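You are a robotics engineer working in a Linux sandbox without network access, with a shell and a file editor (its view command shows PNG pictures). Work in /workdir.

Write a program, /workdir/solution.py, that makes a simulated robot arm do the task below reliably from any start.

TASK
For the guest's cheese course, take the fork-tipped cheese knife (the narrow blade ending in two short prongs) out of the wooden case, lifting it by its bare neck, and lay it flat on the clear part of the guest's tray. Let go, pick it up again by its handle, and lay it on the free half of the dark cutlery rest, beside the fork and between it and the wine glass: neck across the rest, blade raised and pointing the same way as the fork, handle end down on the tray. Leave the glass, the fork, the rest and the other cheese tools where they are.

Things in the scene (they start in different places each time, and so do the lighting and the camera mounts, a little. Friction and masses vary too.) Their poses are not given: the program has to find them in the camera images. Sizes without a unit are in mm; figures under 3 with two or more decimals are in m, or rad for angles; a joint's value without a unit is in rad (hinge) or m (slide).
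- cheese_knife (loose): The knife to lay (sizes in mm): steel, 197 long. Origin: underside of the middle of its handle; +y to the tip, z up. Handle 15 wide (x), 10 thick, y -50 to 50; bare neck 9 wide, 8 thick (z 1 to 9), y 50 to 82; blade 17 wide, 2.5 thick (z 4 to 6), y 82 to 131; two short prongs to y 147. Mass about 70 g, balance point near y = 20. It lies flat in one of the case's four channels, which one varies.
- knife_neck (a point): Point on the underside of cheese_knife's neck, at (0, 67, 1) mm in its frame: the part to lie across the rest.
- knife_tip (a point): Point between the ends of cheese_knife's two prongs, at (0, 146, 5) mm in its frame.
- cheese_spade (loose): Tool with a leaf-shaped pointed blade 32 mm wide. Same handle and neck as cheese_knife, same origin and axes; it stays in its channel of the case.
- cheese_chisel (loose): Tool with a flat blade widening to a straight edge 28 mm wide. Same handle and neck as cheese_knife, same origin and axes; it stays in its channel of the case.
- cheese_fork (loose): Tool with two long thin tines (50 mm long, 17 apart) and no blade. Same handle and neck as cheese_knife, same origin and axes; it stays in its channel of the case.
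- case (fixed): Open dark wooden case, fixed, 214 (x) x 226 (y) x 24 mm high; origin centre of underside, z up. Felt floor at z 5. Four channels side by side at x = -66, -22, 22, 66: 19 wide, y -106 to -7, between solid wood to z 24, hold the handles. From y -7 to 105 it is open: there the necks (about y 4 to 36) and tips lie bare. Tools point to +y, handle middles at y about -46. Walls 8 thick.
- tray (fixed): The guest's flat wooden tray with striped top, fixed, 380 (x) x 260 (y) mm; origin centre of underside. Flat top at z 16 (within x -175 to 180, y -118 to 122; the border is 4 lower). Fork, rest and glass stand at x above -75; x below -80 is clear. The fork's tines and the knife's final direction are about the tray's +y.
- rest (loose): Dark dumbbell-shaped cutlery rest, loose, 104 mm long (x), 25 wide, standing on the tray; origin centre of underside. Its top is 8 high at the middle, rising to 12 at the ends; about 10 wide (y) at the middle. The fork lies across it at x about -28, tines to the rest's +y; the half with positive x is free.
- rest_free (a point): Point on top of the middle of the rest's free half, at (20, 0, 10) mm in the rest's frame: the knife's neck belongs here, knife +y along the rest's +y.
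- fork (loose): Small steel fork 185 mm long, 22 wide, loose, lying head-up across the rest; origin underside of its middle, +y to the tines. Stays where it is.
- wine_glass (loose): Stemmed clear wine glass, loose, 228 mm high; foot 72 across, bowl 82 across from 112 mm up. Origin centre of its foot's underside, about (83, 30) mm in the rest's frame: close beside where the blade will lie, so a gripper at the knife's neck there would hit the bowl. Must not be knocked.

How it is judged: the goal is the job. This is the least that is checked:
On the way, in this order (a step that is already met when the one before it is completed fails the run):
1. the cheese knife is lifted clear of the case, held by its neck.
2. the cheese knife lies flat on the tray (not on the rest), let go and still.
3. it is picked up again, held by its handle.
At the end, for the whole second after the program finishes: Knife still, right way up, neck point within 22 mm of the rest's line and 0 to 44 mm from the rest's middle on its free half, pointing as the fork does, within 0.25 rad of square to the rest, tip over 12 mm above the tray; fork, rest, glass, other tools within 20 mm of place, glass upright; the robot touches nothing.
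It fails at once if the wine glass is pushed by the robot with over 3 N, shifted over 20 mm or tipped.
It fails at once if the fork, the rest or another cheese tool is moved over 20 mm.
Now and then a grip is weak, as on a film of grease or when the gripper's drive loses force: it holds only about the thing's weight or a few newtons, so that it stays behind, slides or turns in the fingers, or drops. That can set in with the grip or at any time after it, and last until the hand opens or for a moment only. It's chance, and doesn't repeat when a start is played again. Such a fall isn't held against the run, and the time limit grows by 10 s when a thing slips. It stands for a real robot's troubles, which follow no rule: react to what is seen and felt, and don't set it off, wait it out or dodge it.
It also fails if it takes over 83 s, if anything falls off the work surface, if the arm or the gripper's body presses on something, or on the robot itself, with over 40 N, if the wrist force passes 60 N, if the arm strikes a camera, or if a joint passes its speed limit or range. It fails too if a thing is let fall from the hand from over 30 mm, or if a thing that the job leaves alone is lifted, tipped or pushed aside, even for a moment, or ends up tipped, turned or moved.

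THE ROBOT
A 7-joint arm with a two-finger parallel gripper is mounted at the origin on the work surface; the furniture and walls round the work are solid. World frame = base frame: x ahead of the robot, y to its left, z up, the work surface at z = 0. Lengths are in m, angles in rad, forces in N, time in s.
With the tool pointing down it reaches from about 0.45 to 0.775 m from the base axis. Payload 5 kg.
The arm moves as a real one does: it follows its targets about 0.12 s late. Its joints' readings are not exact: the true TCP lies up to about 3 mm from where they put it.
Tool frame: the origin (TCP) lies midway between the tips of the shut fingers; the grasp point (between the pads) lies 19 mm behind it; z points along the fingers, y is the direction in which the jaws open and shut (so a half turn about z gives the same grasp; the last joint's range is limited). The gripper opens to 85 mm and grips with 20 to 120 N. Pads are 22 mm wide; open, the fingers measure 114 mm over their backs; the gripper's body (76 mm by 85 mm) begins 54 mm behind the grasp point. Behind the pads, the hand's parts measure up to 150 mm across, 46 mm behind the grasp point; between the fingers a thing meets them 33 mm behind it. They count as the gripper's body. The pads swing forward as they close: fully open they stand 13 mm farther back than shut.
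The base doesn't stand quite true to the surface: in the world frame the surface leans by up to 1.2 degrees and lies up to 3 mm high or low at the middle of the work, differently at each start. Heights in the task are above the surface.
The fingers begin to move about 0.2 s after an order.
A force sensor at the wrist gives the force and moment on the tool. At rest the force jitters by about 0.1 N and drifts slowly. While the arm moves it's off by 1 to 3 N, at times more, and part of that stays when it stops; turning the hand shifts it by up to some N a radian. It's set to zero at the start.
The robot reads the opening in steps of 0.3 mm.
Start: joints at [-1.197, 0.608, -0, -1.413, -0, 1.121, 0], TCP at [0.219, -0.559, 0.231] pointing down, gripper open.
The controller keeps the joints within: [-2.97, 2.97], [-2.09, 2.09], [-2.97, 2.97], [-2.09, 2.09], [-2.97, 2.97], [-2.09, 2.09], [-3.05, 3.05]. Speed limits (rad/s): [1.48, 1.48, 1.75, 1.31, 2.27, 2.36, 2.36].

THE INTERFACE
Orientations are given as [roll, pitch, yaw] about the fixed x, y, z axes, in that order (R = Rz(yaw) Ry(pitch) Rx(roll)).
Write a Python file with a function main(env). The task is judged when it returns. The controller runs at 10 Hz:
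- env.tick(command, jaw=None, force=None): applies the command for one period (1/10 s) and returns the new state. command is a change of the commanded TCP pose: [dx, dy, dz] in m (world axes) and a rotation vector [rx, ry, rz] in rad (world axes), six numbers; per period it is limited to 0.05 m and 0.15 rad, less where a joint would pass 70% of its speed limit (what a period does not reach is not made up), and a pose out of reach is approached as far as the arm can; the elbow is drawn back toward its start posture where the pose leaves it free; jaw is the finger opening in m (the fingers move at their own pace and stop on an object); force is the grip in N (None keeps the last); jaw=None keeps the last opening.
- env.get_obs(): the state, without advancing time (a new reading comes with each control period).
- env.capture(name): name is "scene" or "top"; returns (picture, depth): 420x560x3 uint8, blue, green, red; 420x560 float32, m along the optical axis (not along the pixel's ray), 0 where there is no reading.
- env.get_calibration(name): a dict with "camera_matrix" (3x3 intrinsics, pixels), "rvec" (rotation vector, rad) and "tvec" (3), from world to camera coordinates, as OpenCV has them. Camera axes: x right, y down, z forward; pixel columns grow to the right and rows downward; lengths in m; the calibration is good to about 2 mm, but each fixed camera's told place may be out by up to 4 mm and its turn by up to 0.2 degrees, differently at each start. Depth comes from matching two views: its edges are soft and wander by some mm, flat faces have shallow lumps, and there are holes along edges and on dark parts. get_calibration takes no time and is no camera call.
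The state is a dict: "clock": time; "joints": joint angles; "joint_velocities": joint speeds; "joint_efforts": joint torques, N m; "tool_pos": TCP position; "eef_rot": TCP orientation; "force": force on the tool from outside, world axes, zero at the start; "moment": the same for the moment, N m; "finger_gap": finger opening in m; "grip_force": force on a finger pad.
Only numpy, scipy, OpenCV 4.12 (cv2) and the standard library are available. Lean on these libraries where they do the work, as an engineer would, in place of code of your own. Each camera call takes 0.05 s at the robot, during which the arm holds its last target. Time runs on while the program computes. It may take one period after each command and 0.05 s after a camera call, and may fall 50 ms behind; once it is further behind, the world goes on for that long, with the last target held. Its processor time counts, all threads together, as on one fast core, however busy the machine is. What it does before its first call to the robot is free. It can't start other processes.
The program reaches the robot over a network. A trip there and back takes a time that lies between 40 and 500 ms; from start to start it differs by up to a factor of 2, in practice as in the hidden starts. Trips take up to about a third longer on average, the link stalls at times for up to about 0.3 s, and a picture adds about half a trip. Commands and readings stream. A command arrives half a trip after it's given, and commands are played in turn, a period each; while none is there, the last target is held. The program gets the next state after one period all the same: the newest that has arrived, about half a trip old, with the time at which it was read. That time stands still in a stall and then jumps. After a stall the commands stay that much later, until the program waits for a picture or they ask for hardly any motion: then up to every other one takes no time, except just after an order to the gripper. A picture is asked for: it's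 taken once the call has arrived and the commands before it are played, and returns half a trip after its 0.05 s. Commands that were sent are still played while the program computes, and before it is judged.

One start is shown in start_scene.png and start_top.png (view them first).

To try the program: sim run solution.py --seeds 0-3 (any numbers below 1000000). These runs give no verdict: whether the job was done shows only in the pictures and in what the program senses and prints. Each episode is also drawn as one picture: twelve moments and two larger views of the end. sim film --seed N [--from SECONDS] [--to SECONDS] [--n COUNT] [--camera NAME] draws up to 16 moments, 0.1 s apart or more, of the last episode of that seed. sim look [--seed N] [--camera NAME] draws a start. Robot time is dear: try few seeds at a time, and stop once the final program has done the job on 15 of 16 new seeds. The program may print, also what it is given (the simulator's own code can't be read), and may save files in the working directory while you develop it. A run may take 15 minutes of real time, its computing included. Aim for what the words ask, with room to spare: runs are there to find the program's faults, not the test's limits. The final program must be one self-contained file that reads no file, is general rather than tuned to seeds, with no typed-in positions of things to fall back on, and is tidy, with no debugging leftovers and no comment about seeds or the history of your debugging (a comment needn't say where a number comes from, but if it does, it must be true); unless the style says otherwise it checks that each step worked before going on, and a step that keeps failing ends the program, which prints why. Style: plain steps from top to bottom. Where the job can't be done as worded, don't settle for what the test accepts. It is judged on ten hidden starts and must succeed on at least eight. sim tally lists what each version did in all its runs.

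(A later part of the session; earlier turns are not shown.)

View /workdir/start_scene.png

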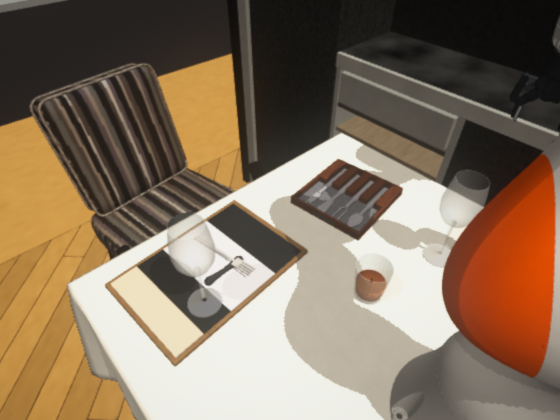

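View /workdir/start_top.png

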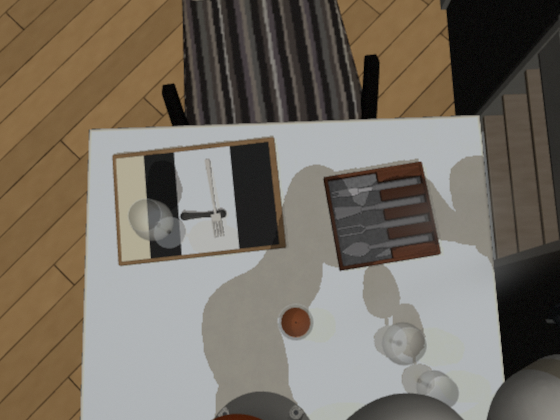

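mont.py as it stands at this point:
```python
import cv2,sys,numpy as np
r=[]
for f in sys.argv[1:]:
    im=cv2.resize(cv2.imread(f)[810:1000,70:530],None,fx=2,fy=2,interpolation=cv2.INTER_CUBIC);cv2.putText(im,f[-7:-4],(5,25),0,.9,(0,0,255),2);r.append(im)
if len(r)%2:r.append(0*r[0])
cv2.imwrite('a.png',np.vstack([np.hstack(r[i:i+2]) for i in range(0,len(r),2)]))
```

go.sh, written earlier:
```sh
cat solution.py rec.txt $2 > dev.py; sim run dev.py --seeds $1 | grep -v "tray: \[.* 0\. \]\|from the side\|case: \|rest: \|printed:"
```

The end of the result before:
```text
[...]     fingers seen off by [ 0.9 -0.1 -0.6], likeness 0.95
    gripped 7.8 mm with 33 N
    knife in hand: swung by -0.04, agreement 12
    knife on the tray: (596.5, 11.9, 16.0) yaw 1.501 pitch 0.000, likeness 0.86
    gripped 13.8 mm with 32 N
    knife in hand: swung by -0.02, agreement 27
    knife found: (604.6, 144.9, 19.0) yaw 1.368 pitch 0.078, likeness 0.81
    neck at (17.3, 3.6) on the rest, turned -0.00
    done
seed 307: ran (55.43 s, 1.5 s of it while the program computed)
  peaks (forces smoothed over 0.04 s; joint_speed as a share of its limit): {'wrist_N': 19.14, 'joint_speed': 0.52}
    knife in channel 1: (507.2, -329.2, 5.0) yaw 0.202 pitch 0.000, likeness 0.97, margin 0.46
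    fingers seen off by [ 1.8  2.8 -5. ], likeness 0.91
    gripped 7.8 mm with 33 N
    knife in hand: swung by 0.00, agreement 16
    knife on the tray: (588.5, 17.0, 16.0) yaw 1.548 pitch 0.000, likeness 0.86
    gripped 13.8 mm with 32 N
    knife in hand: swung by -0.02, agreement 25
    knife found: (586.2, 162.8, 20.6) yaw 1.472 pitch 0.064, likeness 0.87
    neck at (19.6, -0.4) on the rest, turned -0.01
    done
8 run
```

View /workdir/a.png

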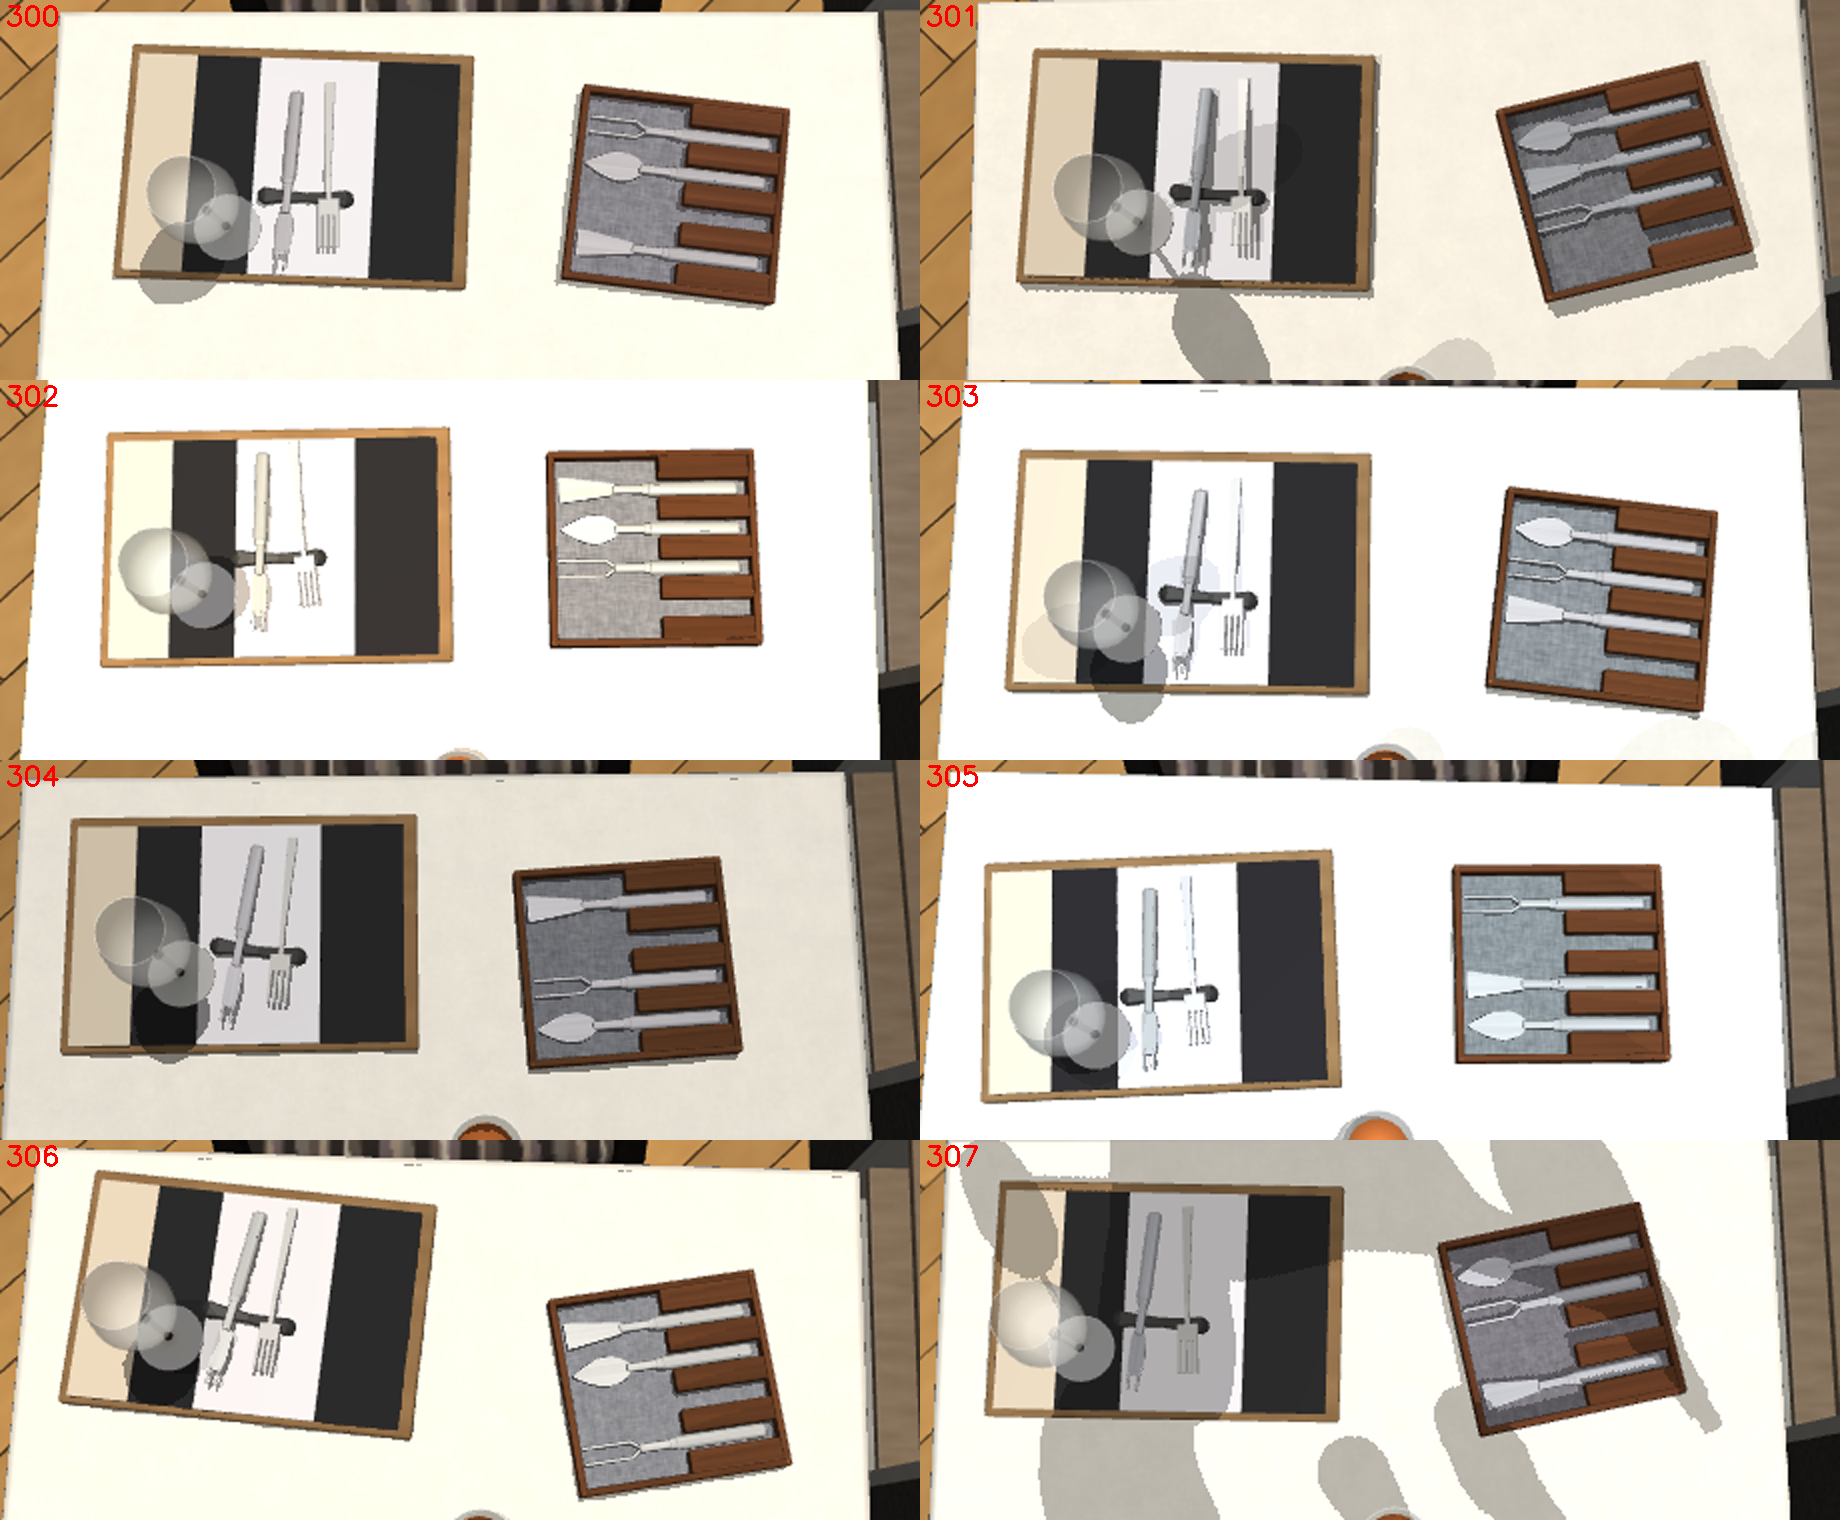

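```bash
cd /workdir; sim run solution.py --seeds 308-315 > run3.txt; grep -v "tray: (.* 0\.0)\|from the side\|case: \|printed:\|rest: \|drawn" run3.txt; grep "tray: (.* 0\.0)\|from the side\|case: \|rest: " run3.txt | grep -o "likeness.*" | sort | head -3; python3 mont.py pics/film_*_30[89].png pics/film_*_31[0-5].png; sim tally | tail -8
```

View /workdir/a.png

```text
seed 308: ran (54.68 s, 1.55 s of it while the program computed)
  peaks (forces smoothed over 0.04 s; joint_speed as a share of its limit): {'wrist_N': 20.03, 'joint_speed': 0.5}
    knife in channel 0: (453.1, -341.6, 5.0) yaw 0.001 pitch 0.000, likeness 0.84, margin 0.38
    fingers seen off by [-2.3 -2.2 -1. ], likeness 0.95
    gripped 7.8 mm with 33 N
    knife in hand: swung by 0.02, agreement 13
    knife on the tray: (554.3, 23.9, 16.0) yaw 1.569 pitch 0.000, likeness 0.89
    gripped 13.8 mm with 32 N
    knife in hand: swung by -0.02, agreement 25
    knife found: (538.1, 157.9, 19.3) yaw 1.503 pitch 0.079, likeness 0.86
    neck at (18.4, 0.8) on the rest, turned -0.01
    done
seed 309: ran (48.32 s, 1.58 s of it while the program computed)
  peaks (forces smoothed over 0.04 s; joint_speed as a share of its limit): {'wrist_N': 17.78, 'joint_speed': 0.54}
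    knife in channel 1: (484.0, -376.6, 5.0) yaw 0.060 pitch 0.000, likeness 0.78, margin 0.34
    fingers seen off by [ 6.9 -4.   3. ], likeness 0.96
    gripped 7.8 mm with 33 N
    knife in hand: swung by 0.00, agreement 13
    knife on the tray: (619.1, 6.1, 16.0) yaw 1.656 pitch 0.000, likeness 0.88
    gripped 13.8 mm with 32 N
    knife in hand: swung by -0.04, agreement 25
    knife found: (613.2, 147.3, 19.7) yaw 1.598 pitch 0.083, likeness 0.83
    neck at (18.5, 0.4) on the rest, turned -0.00
    done
seed 310: ran (61.95 s, 1.39 s of it while the program computed)
  peaks (forces smoothed over 0.04 s; joint_speed as a share of its limit): {'wrist_N': 16.92, 'joint_speed': 0.48}
    knife in channel 3: (581.3, -308.2, 5.0) yaw 0.092 pitch 0.000, likeness 0.88, margin 0.35
    fingers seen off by [ 0.7 -0.8 -0.6], likeness 0.87
    gripped 7.8 mm with 34 N
    knife in hand: swung by -0.04, agreement 11
    knife on the tray: (541.0, -1.3, 16.0) yaw 1.502 pitch 0.000, likeness 0.89
    gripped 13.8 mm with 32 N
    knife in hand: swung by -0.04, agreement 29
    knife found: (552.8, 136.0, 19.7) yaw 1.443 pitch 0.072, likeness 0.77
    neck at (21.2, 1.4) on the rest, turned 0.01
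    done
seed 311: ran (57.59 s, 1.66 s of it while the program computed)
  peaks (forces smoothed over 0.04 s; joint_speed as a share of its limit): {'wrist_N': 14.57, 'joint_speed': 0.51}
    knife in channel 0: (434.1, -346.6, 5.0) yaw 0.102 pitch 0.000, likeness 0.74, margin 0.37
    fingers seen off by [ 6.4 -0.4 -4. ], likeness 0.87
    gripped 7.8 mm with 33 N
    knife in hand: swung by 0.00, agreement 15
    knife on the tray: (595.9, 18.2, 16.0) yaw 1.506 pitch 0.000, likeness 0.91
    gripped 13.8 mm with 32 N
    knife in hand: swung by -0.02, agreement 27
    knife found: (593.2, 145.3, 19.3) yaw 1.490 pitch 0.096, likeness 0.79
    neck at (19.9, 2.0) on the rest, turned -0.00
    done
seed 312: ran (48.73 s, 1.4 s of it while the program computed)
  peaks (forces smoothed over 0.04 s; joint_speed as a share of its limit): {'wrist_N': 21.11, 'joint_speed': 0.52}
    knife in channel 0: (434.7, -338.6, 5.0) yaw -0.238 pitch 0.000, likeness 0.93, margin 0.37
    fingers seen off by [-3.8 -3.6  0.6], likeness 0.94
    gripped 7.8 mm with 33 N
    knife in hand: swung by -0.06, agreement 12
    knife on the tray: (563.0, -9.4, 16.0) yaw 1.601 pitch 0.000, likeness 0.93
    gripped 13.8 mm with 32 N
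    knife in hand: swung by -0.06, agreement 25
    knife found: (558.1, 105.6, 19.6) yaw 1.436 pitch 0.085, likeness 0.81
    neck at (17.8, 1.0) on the rest, turned 0.01
    done
seed 313: ran (54.89 s, 1.52 s of it while the program computed)
  peaks (forces smoothed over 0.04 s; joint_speed as a share of its limit): {'wrist_N': 18.23, 'joint_speed': 0.49}
    knife in channel 3: (584.9, -343.2, 5.0) yaw -0.044 pitch 0.000, likeness 0.82, margin 0.39
    fingers seen off by [ 3.   4.5 -0.3], likeness 0.95
    gripped 7.8 mm with 33 N
    knife in hand: swung by 0.02, agreement 14
    knife on the tray: (570.1, 16.0, 16.0) yaw 1.649 pitch 0.000, likeness 0.93
    gripped 13.8 mm with 32 N
    knife in hand: swung by -0.02, agreement 22
    knife found: (544.6, 148.1, 18.4) yaw 1.661 pitch 0.084, likeness 0.80
    neck at (18.5, 0.3) on the rest, turned 0.01
    done
seed 314: ran (45.12 s, 1.38 s of it while the program computed)
  peaks (forces smoothed over 0.04 s; joint_speed as a share of its limit): {'wrist_N': 19.2, 'joint_speed': 0.51}
    knife in channel 1: (516.1, -332.4, 5.0) yaw 0.036 pitch 0.000, likeness 0.85, margin 0.38
    fingers seen off by [-0.6 -2.9 -3. ], likeness 0.94
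    gripped 7.8 mm with 33 N
    knife in hand: swung by -0.02, agreement 11
    knife on the tray: (580.1, 5.9, 16.0) yaw 1.489 pitch 0.000, likeness 0.79
    gripped 13.8 mm with 32 N
    knife in hand: swung by -0.08, agreement 25
    knife found: (592.3, 134.4, 19.4) yaw 1.369 pitch 0.066, likeness 0.87
    neck at (18.8, 1.0) on the rest, turned -0.00
    done
seed 315: ran (45.1 s, 1.57 s of it while the program computed)
  peaks (forces smoothed over 0.04 s; joint_speed as a share of its limit): {'wrist_N': 15.33, 'joint_speed': 0.53}
    knife in channel 3: (594.8, -312.6, 5.0) yaw 0.118 pitch 0.000, likeness 0.72, margin 0.27
    fingers seen off by [-3.7 -4.7 -0.2], likeness 0.92
    gripped 7.8 mm with 34 N
    knife in hand: swung by 0.02, agreement 13
    knife on the tray: (595.1, 8.5, 16.0) yaw 1.602 pitch 0.000, likeness 0.91
    gripped 13.8 mm with 32 N
    knife in hand: swung by 0.00, agreement 26
    knife found: (574.2, 146.1, 21.5) yaw 1.484 pitch 0.056, likeness 0.83
    neck at (19.0, 1.2) on the rest, turned 0.00
    done
8 run
likeness 0.87
likeness 0.90
likeness 0.90
version 5, dev.py: 2 runs, on seeds 0-1; peak wrist force 22 N, highest fall 0 mm, largest shift of a thing to be left alone 0 mm
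version 6, dev.py: 6 runs, on seeds 2-7; peak wrist force 20 N, highest fall 0 mm, largest shift of a thing to be left alone 0 mm
version 7, dev.py: 6 runs, on seeds 0-3,5-6; peak wrist force 27 N, highest fall 21 mm, largest shift of a thing to be left alone 7 mm
version 8, dev.py: 5 runs, on seeds 0-3,5; peak wrist force 36 N, highest fall 17 mm, largest shift of a thing to be left alone 0 mm
version 9, solution.py: 8 runs, on seeds 100-107; peak wrist force 26 N, highest fall 0 mm, largest shift of a thing to be left alone 549 mm
version 10, dev.py: 2 runs, on seeds 105-106; peak wrist force 17 N, highest fall 0 mm, largest shift of a thing to be left alone 548 mm
version 11, cap.py: 30 runs, on seeds 200-229; peak wrist force 0 N, highest fall 0 mm, largest shift of a thing to be left alone 0 mm
version 12, solution.py as it stands: 17 runs, on seeds 106,300-315; peak wrist force 21 N, highest fall 0 mm, largest shift of a thing to be left alone 0 mm
```

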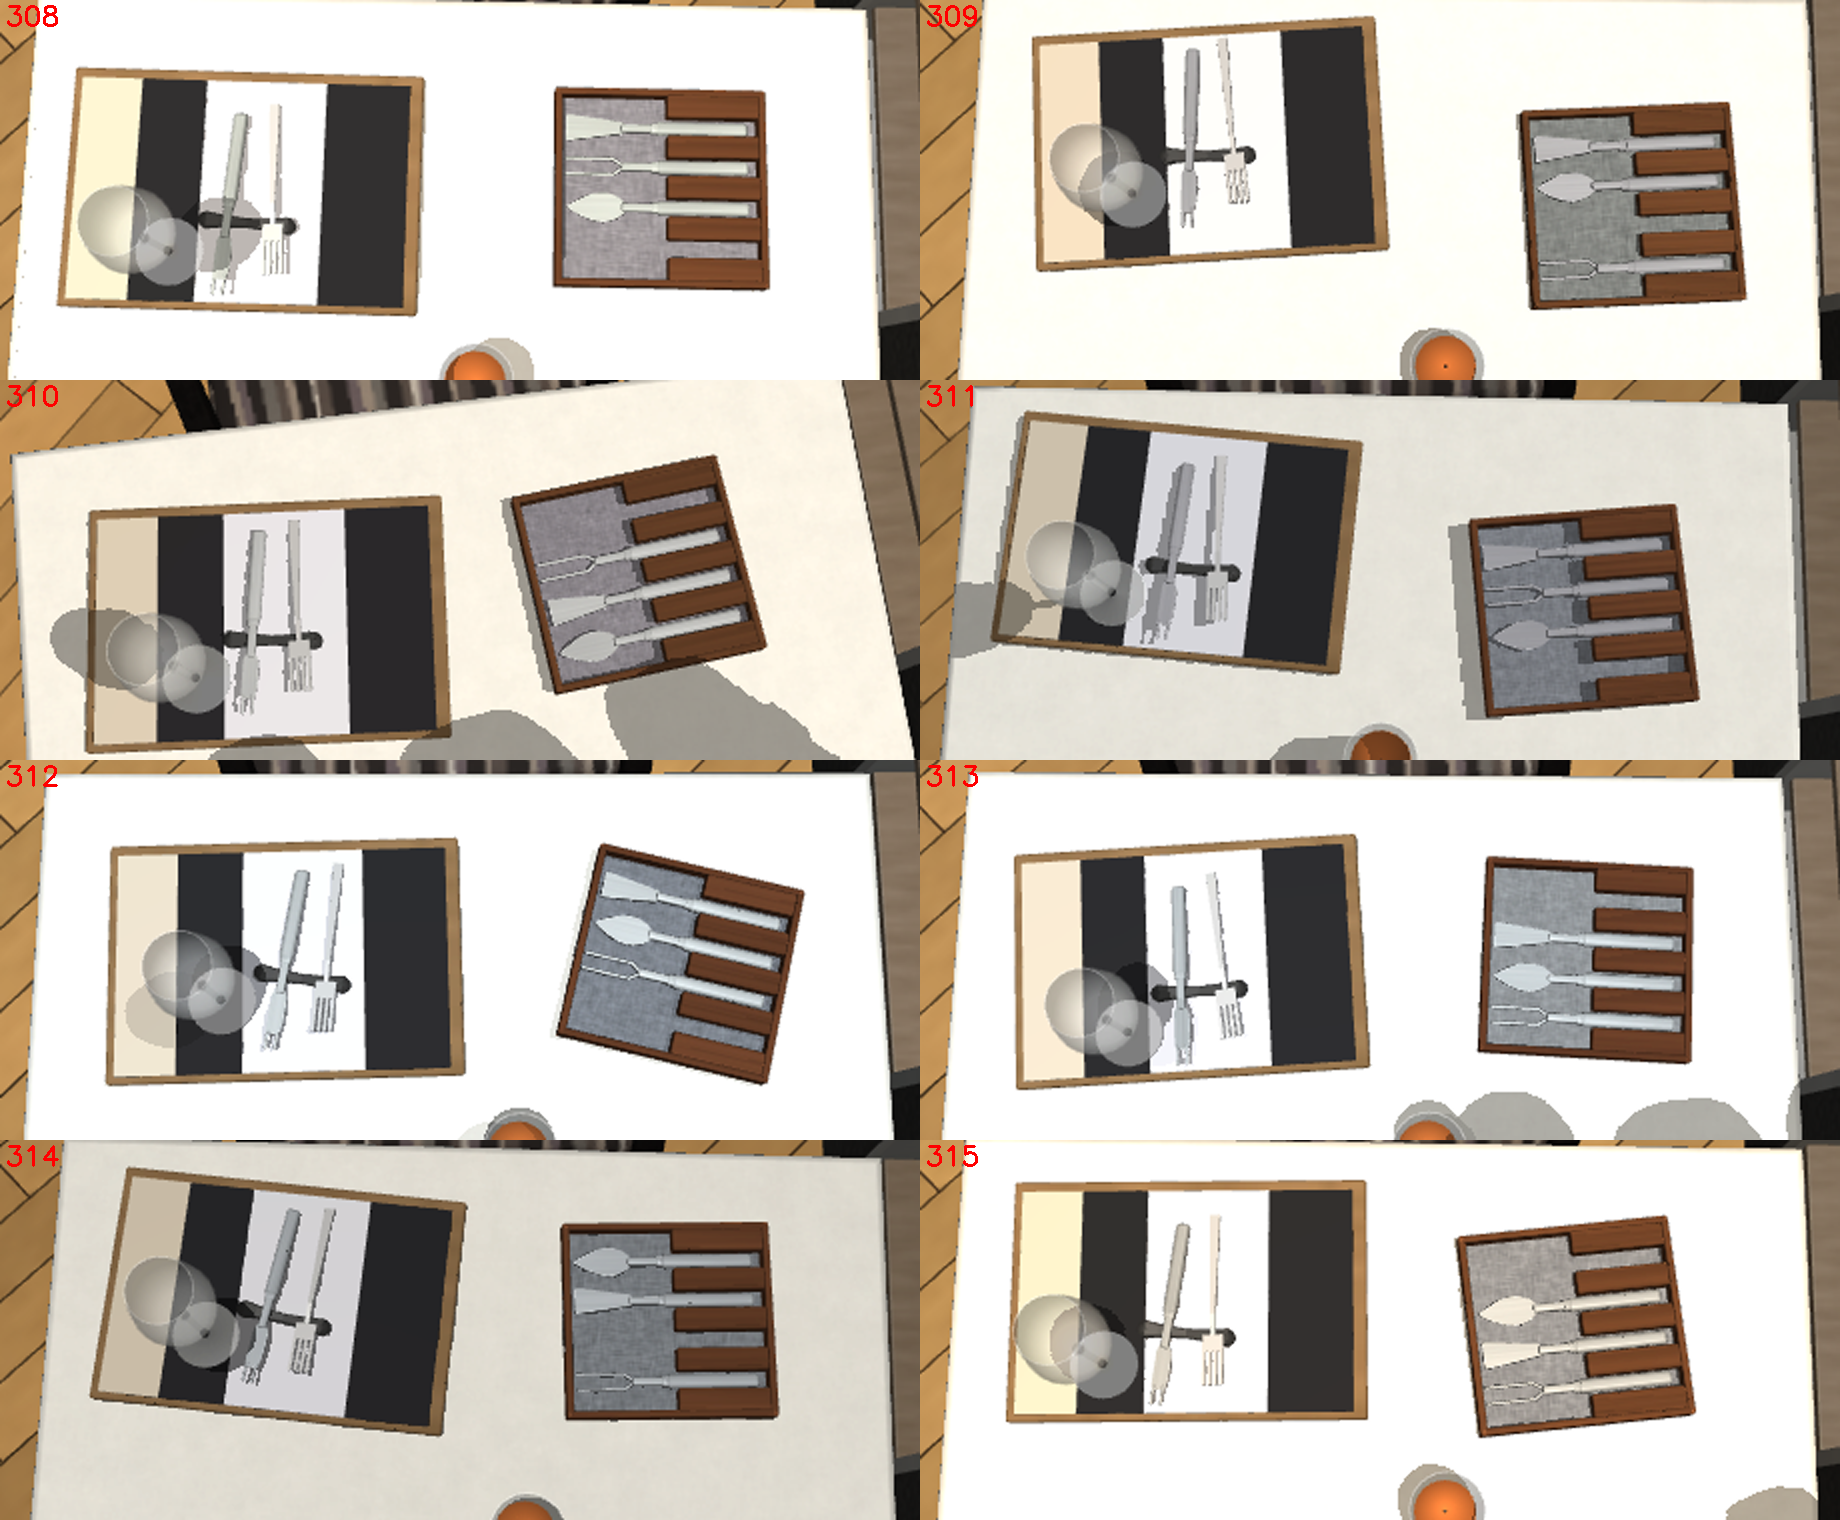

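```bash
cd /workdir; grep -n -i "dbg\|seed\|open(\|pickle\|above_felt" solution.py; wc -l solution.py; sed -n '/^def look_again/,$p' solution.py; rm -f dev.py exp?.py v*.py off*.py cap.py hook*.txt rec.txt go.sh ends.py log.py mont.py a.png b.png run?.txt; rm -rf data __pycache__; ls; sim tally | head -5
```

```text
839 solution.py
def look_again(arm, table):
    """Put down whatever is still held, clear the cameras' view and find the knife."""
    if arm.held_width:
        arm.held_width = None
        arm.feel_down(arm.position[2] - 20)
    if 3 < arm.gap < BY_NECK.opening - 2:
        arm.set_jaw(BY_NECK.opening)
        arm.await_jaw(BY_NECK.opening)
    x, y, _ = (arm.rotation * SQUARE_GRIP.inv()).apply([0, 1, 0])
    if arm.position[2] < 60:
        arm.rise(60 - arm.position[2])
    travel(arm, arm.start)
    return table.knife_anywhere(heading=np.arctan2(-x, y))


def on_clear_part(table, knife):
    x, y, z = table.tray.local(np.array([knife.at(0, -50, 0), knife.at(0, 147, 0)])).T
    return all((CLEAR_PART_X[0] < x) & (x < CLEAR_PART_X[1]) & (abs(y) < 120) & (abs(z - TRAY_Z) < 6))


def on_rest(table, knife):
    x, y, _ = table.rest.local(knife.at(0, NECK_Y, 1))
    turn = wrap(knife.yaw - table.rest.yaw)
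    print(f"neck at ({x:.1f}, {y:.1f}) on the rest, turned {turn:.2f}")
    return abs(x - 20) < 14 and abs(y) < 13 and abs(turn) < 0.15


def way_to_tray(table, knife, goal):
    """Poses that lead the lifted knife blade first, so that a sinking handle would only trail."""
    neck = 0, NECK_Y, 0
    over_goal = raised(goal, knife.at(*neck)[2] - TRAY_Z)
    if np.any(abs(table.case.local(knife.at(*neck))[:2]) > 115):
        return [over_goal]
    way = over_goal.at(*neck) - knife.at(*neck)
    heading = np.arctan2(-way[0], way[1])
    return [Pose.through(neck, knife.at(*neck) + 0.6 * way, heading),
            Pose.through(neck, over_goal.at(*neck), heading + 0.4 * wrap(goal.yaw - heading)),
            over_goal]


# ---------------------------------------------------------------- the job

def case_to_tray(arm, table):
    """Lift the knife by its neck and lay it on the clear part of the tray. Returns its pose."""
    knife = table.knife_start
    goal = Pose(table.tray.at(np.mean(CLEAR_PART_X), -46, TRAY_Z), table.tray.yaw)
    for _ in range(TRIES):
        try:
            knife, grip = pick_up(arm, table, knife, BY_NECK, 42)
            arm.move(*map(grip.hand, way_to_tray(table, knife, goal)), speed=180, settle=False)
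            lay_down(arm, goal, grip)
            arm.set_jaw(BY_HANDLE.opening)
            arm.move(BY_HANDLE.hand(raised(goal, 45)))
            knife = table.knife_near(goal)
        except Mishap as mishap:
            print(mishap)
            knife = look_again(arm, table)
        if on_clear_part(table, knife):
            return knife
    raise Failure("the knife could not be brought to the tray")


def tray_to_rest(arm, table, knife):
    """Pick the knife up by its handle and lay it across the free half of the rest."""
    # A little steeper than it will lie, so that the handle end lands before the loose rest is pressed.
    goal = Pose.through((0, NECK_Y, 1), table.rest.at(20, 0, 11), table.rest.yaw, REST_PITCH + 0.02)
    for _ in range(TRIES):
        try:
            knife, grip = pick_up(arm, table, knife, handle_grip(table, knife, goal), TRAY_Z + 34)
            arm.move(grip.hand(raised(goal, 25)), speed=150, settle=False)
            lay_down(arm, goal, grip)
            if arm.state["clock"] > TIME_LIMIT - 9:
                print("the knife was felt to land on the rest; no time is left to look at it")
                return
        except Mishap as mishap:
            print(mishap)
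        knife = look_again(arm, table)
        if on_rest(table, knife):
            return
    raise Failure("the knife could not be laid on the rest")


def main(env):
    try:
        table = Table(env)
        arm = Arm(env, table)
        calibrate_hand(arm, table)
        knife = case_to_tray(arm, table)
        tray_to_rest(arm, table, knife)
        print("done")
    except (Failure, Mishap) as reason:
        print(f"stopped: {reason}")
pics
solution.py
start_scene.png
start_top.png
version 1, cap.py: 4 runs, on seeds 0-3; peak wrist force 0 N, highest fall 0 mm, largest shift of a thing to be left alone 0 mm
version 2, exp1.py: 1 runs, on seeds 0; peak wrist force 61 N, highest fall 0 mm, largest shift of a thing to be left alone 0 mm
version 3, exp1.py: 2 runs, on seeds 0-1; peak wrist force 25 N, highest fall 0 mm, largest shift of a thing to be left alone 0 mm
version 4, exp2.py: 6 runs, on seeds 4-9; peak wrist force 3 N, highest fall 0 mm, largest shift of a thing to be left alone 0 mm
version 5, dev.py: 2 runs, on seeds 0-1; peak wrist force 22 N, highest fall 0 mm, largest shift of a thing to be left alone 0 mm
```

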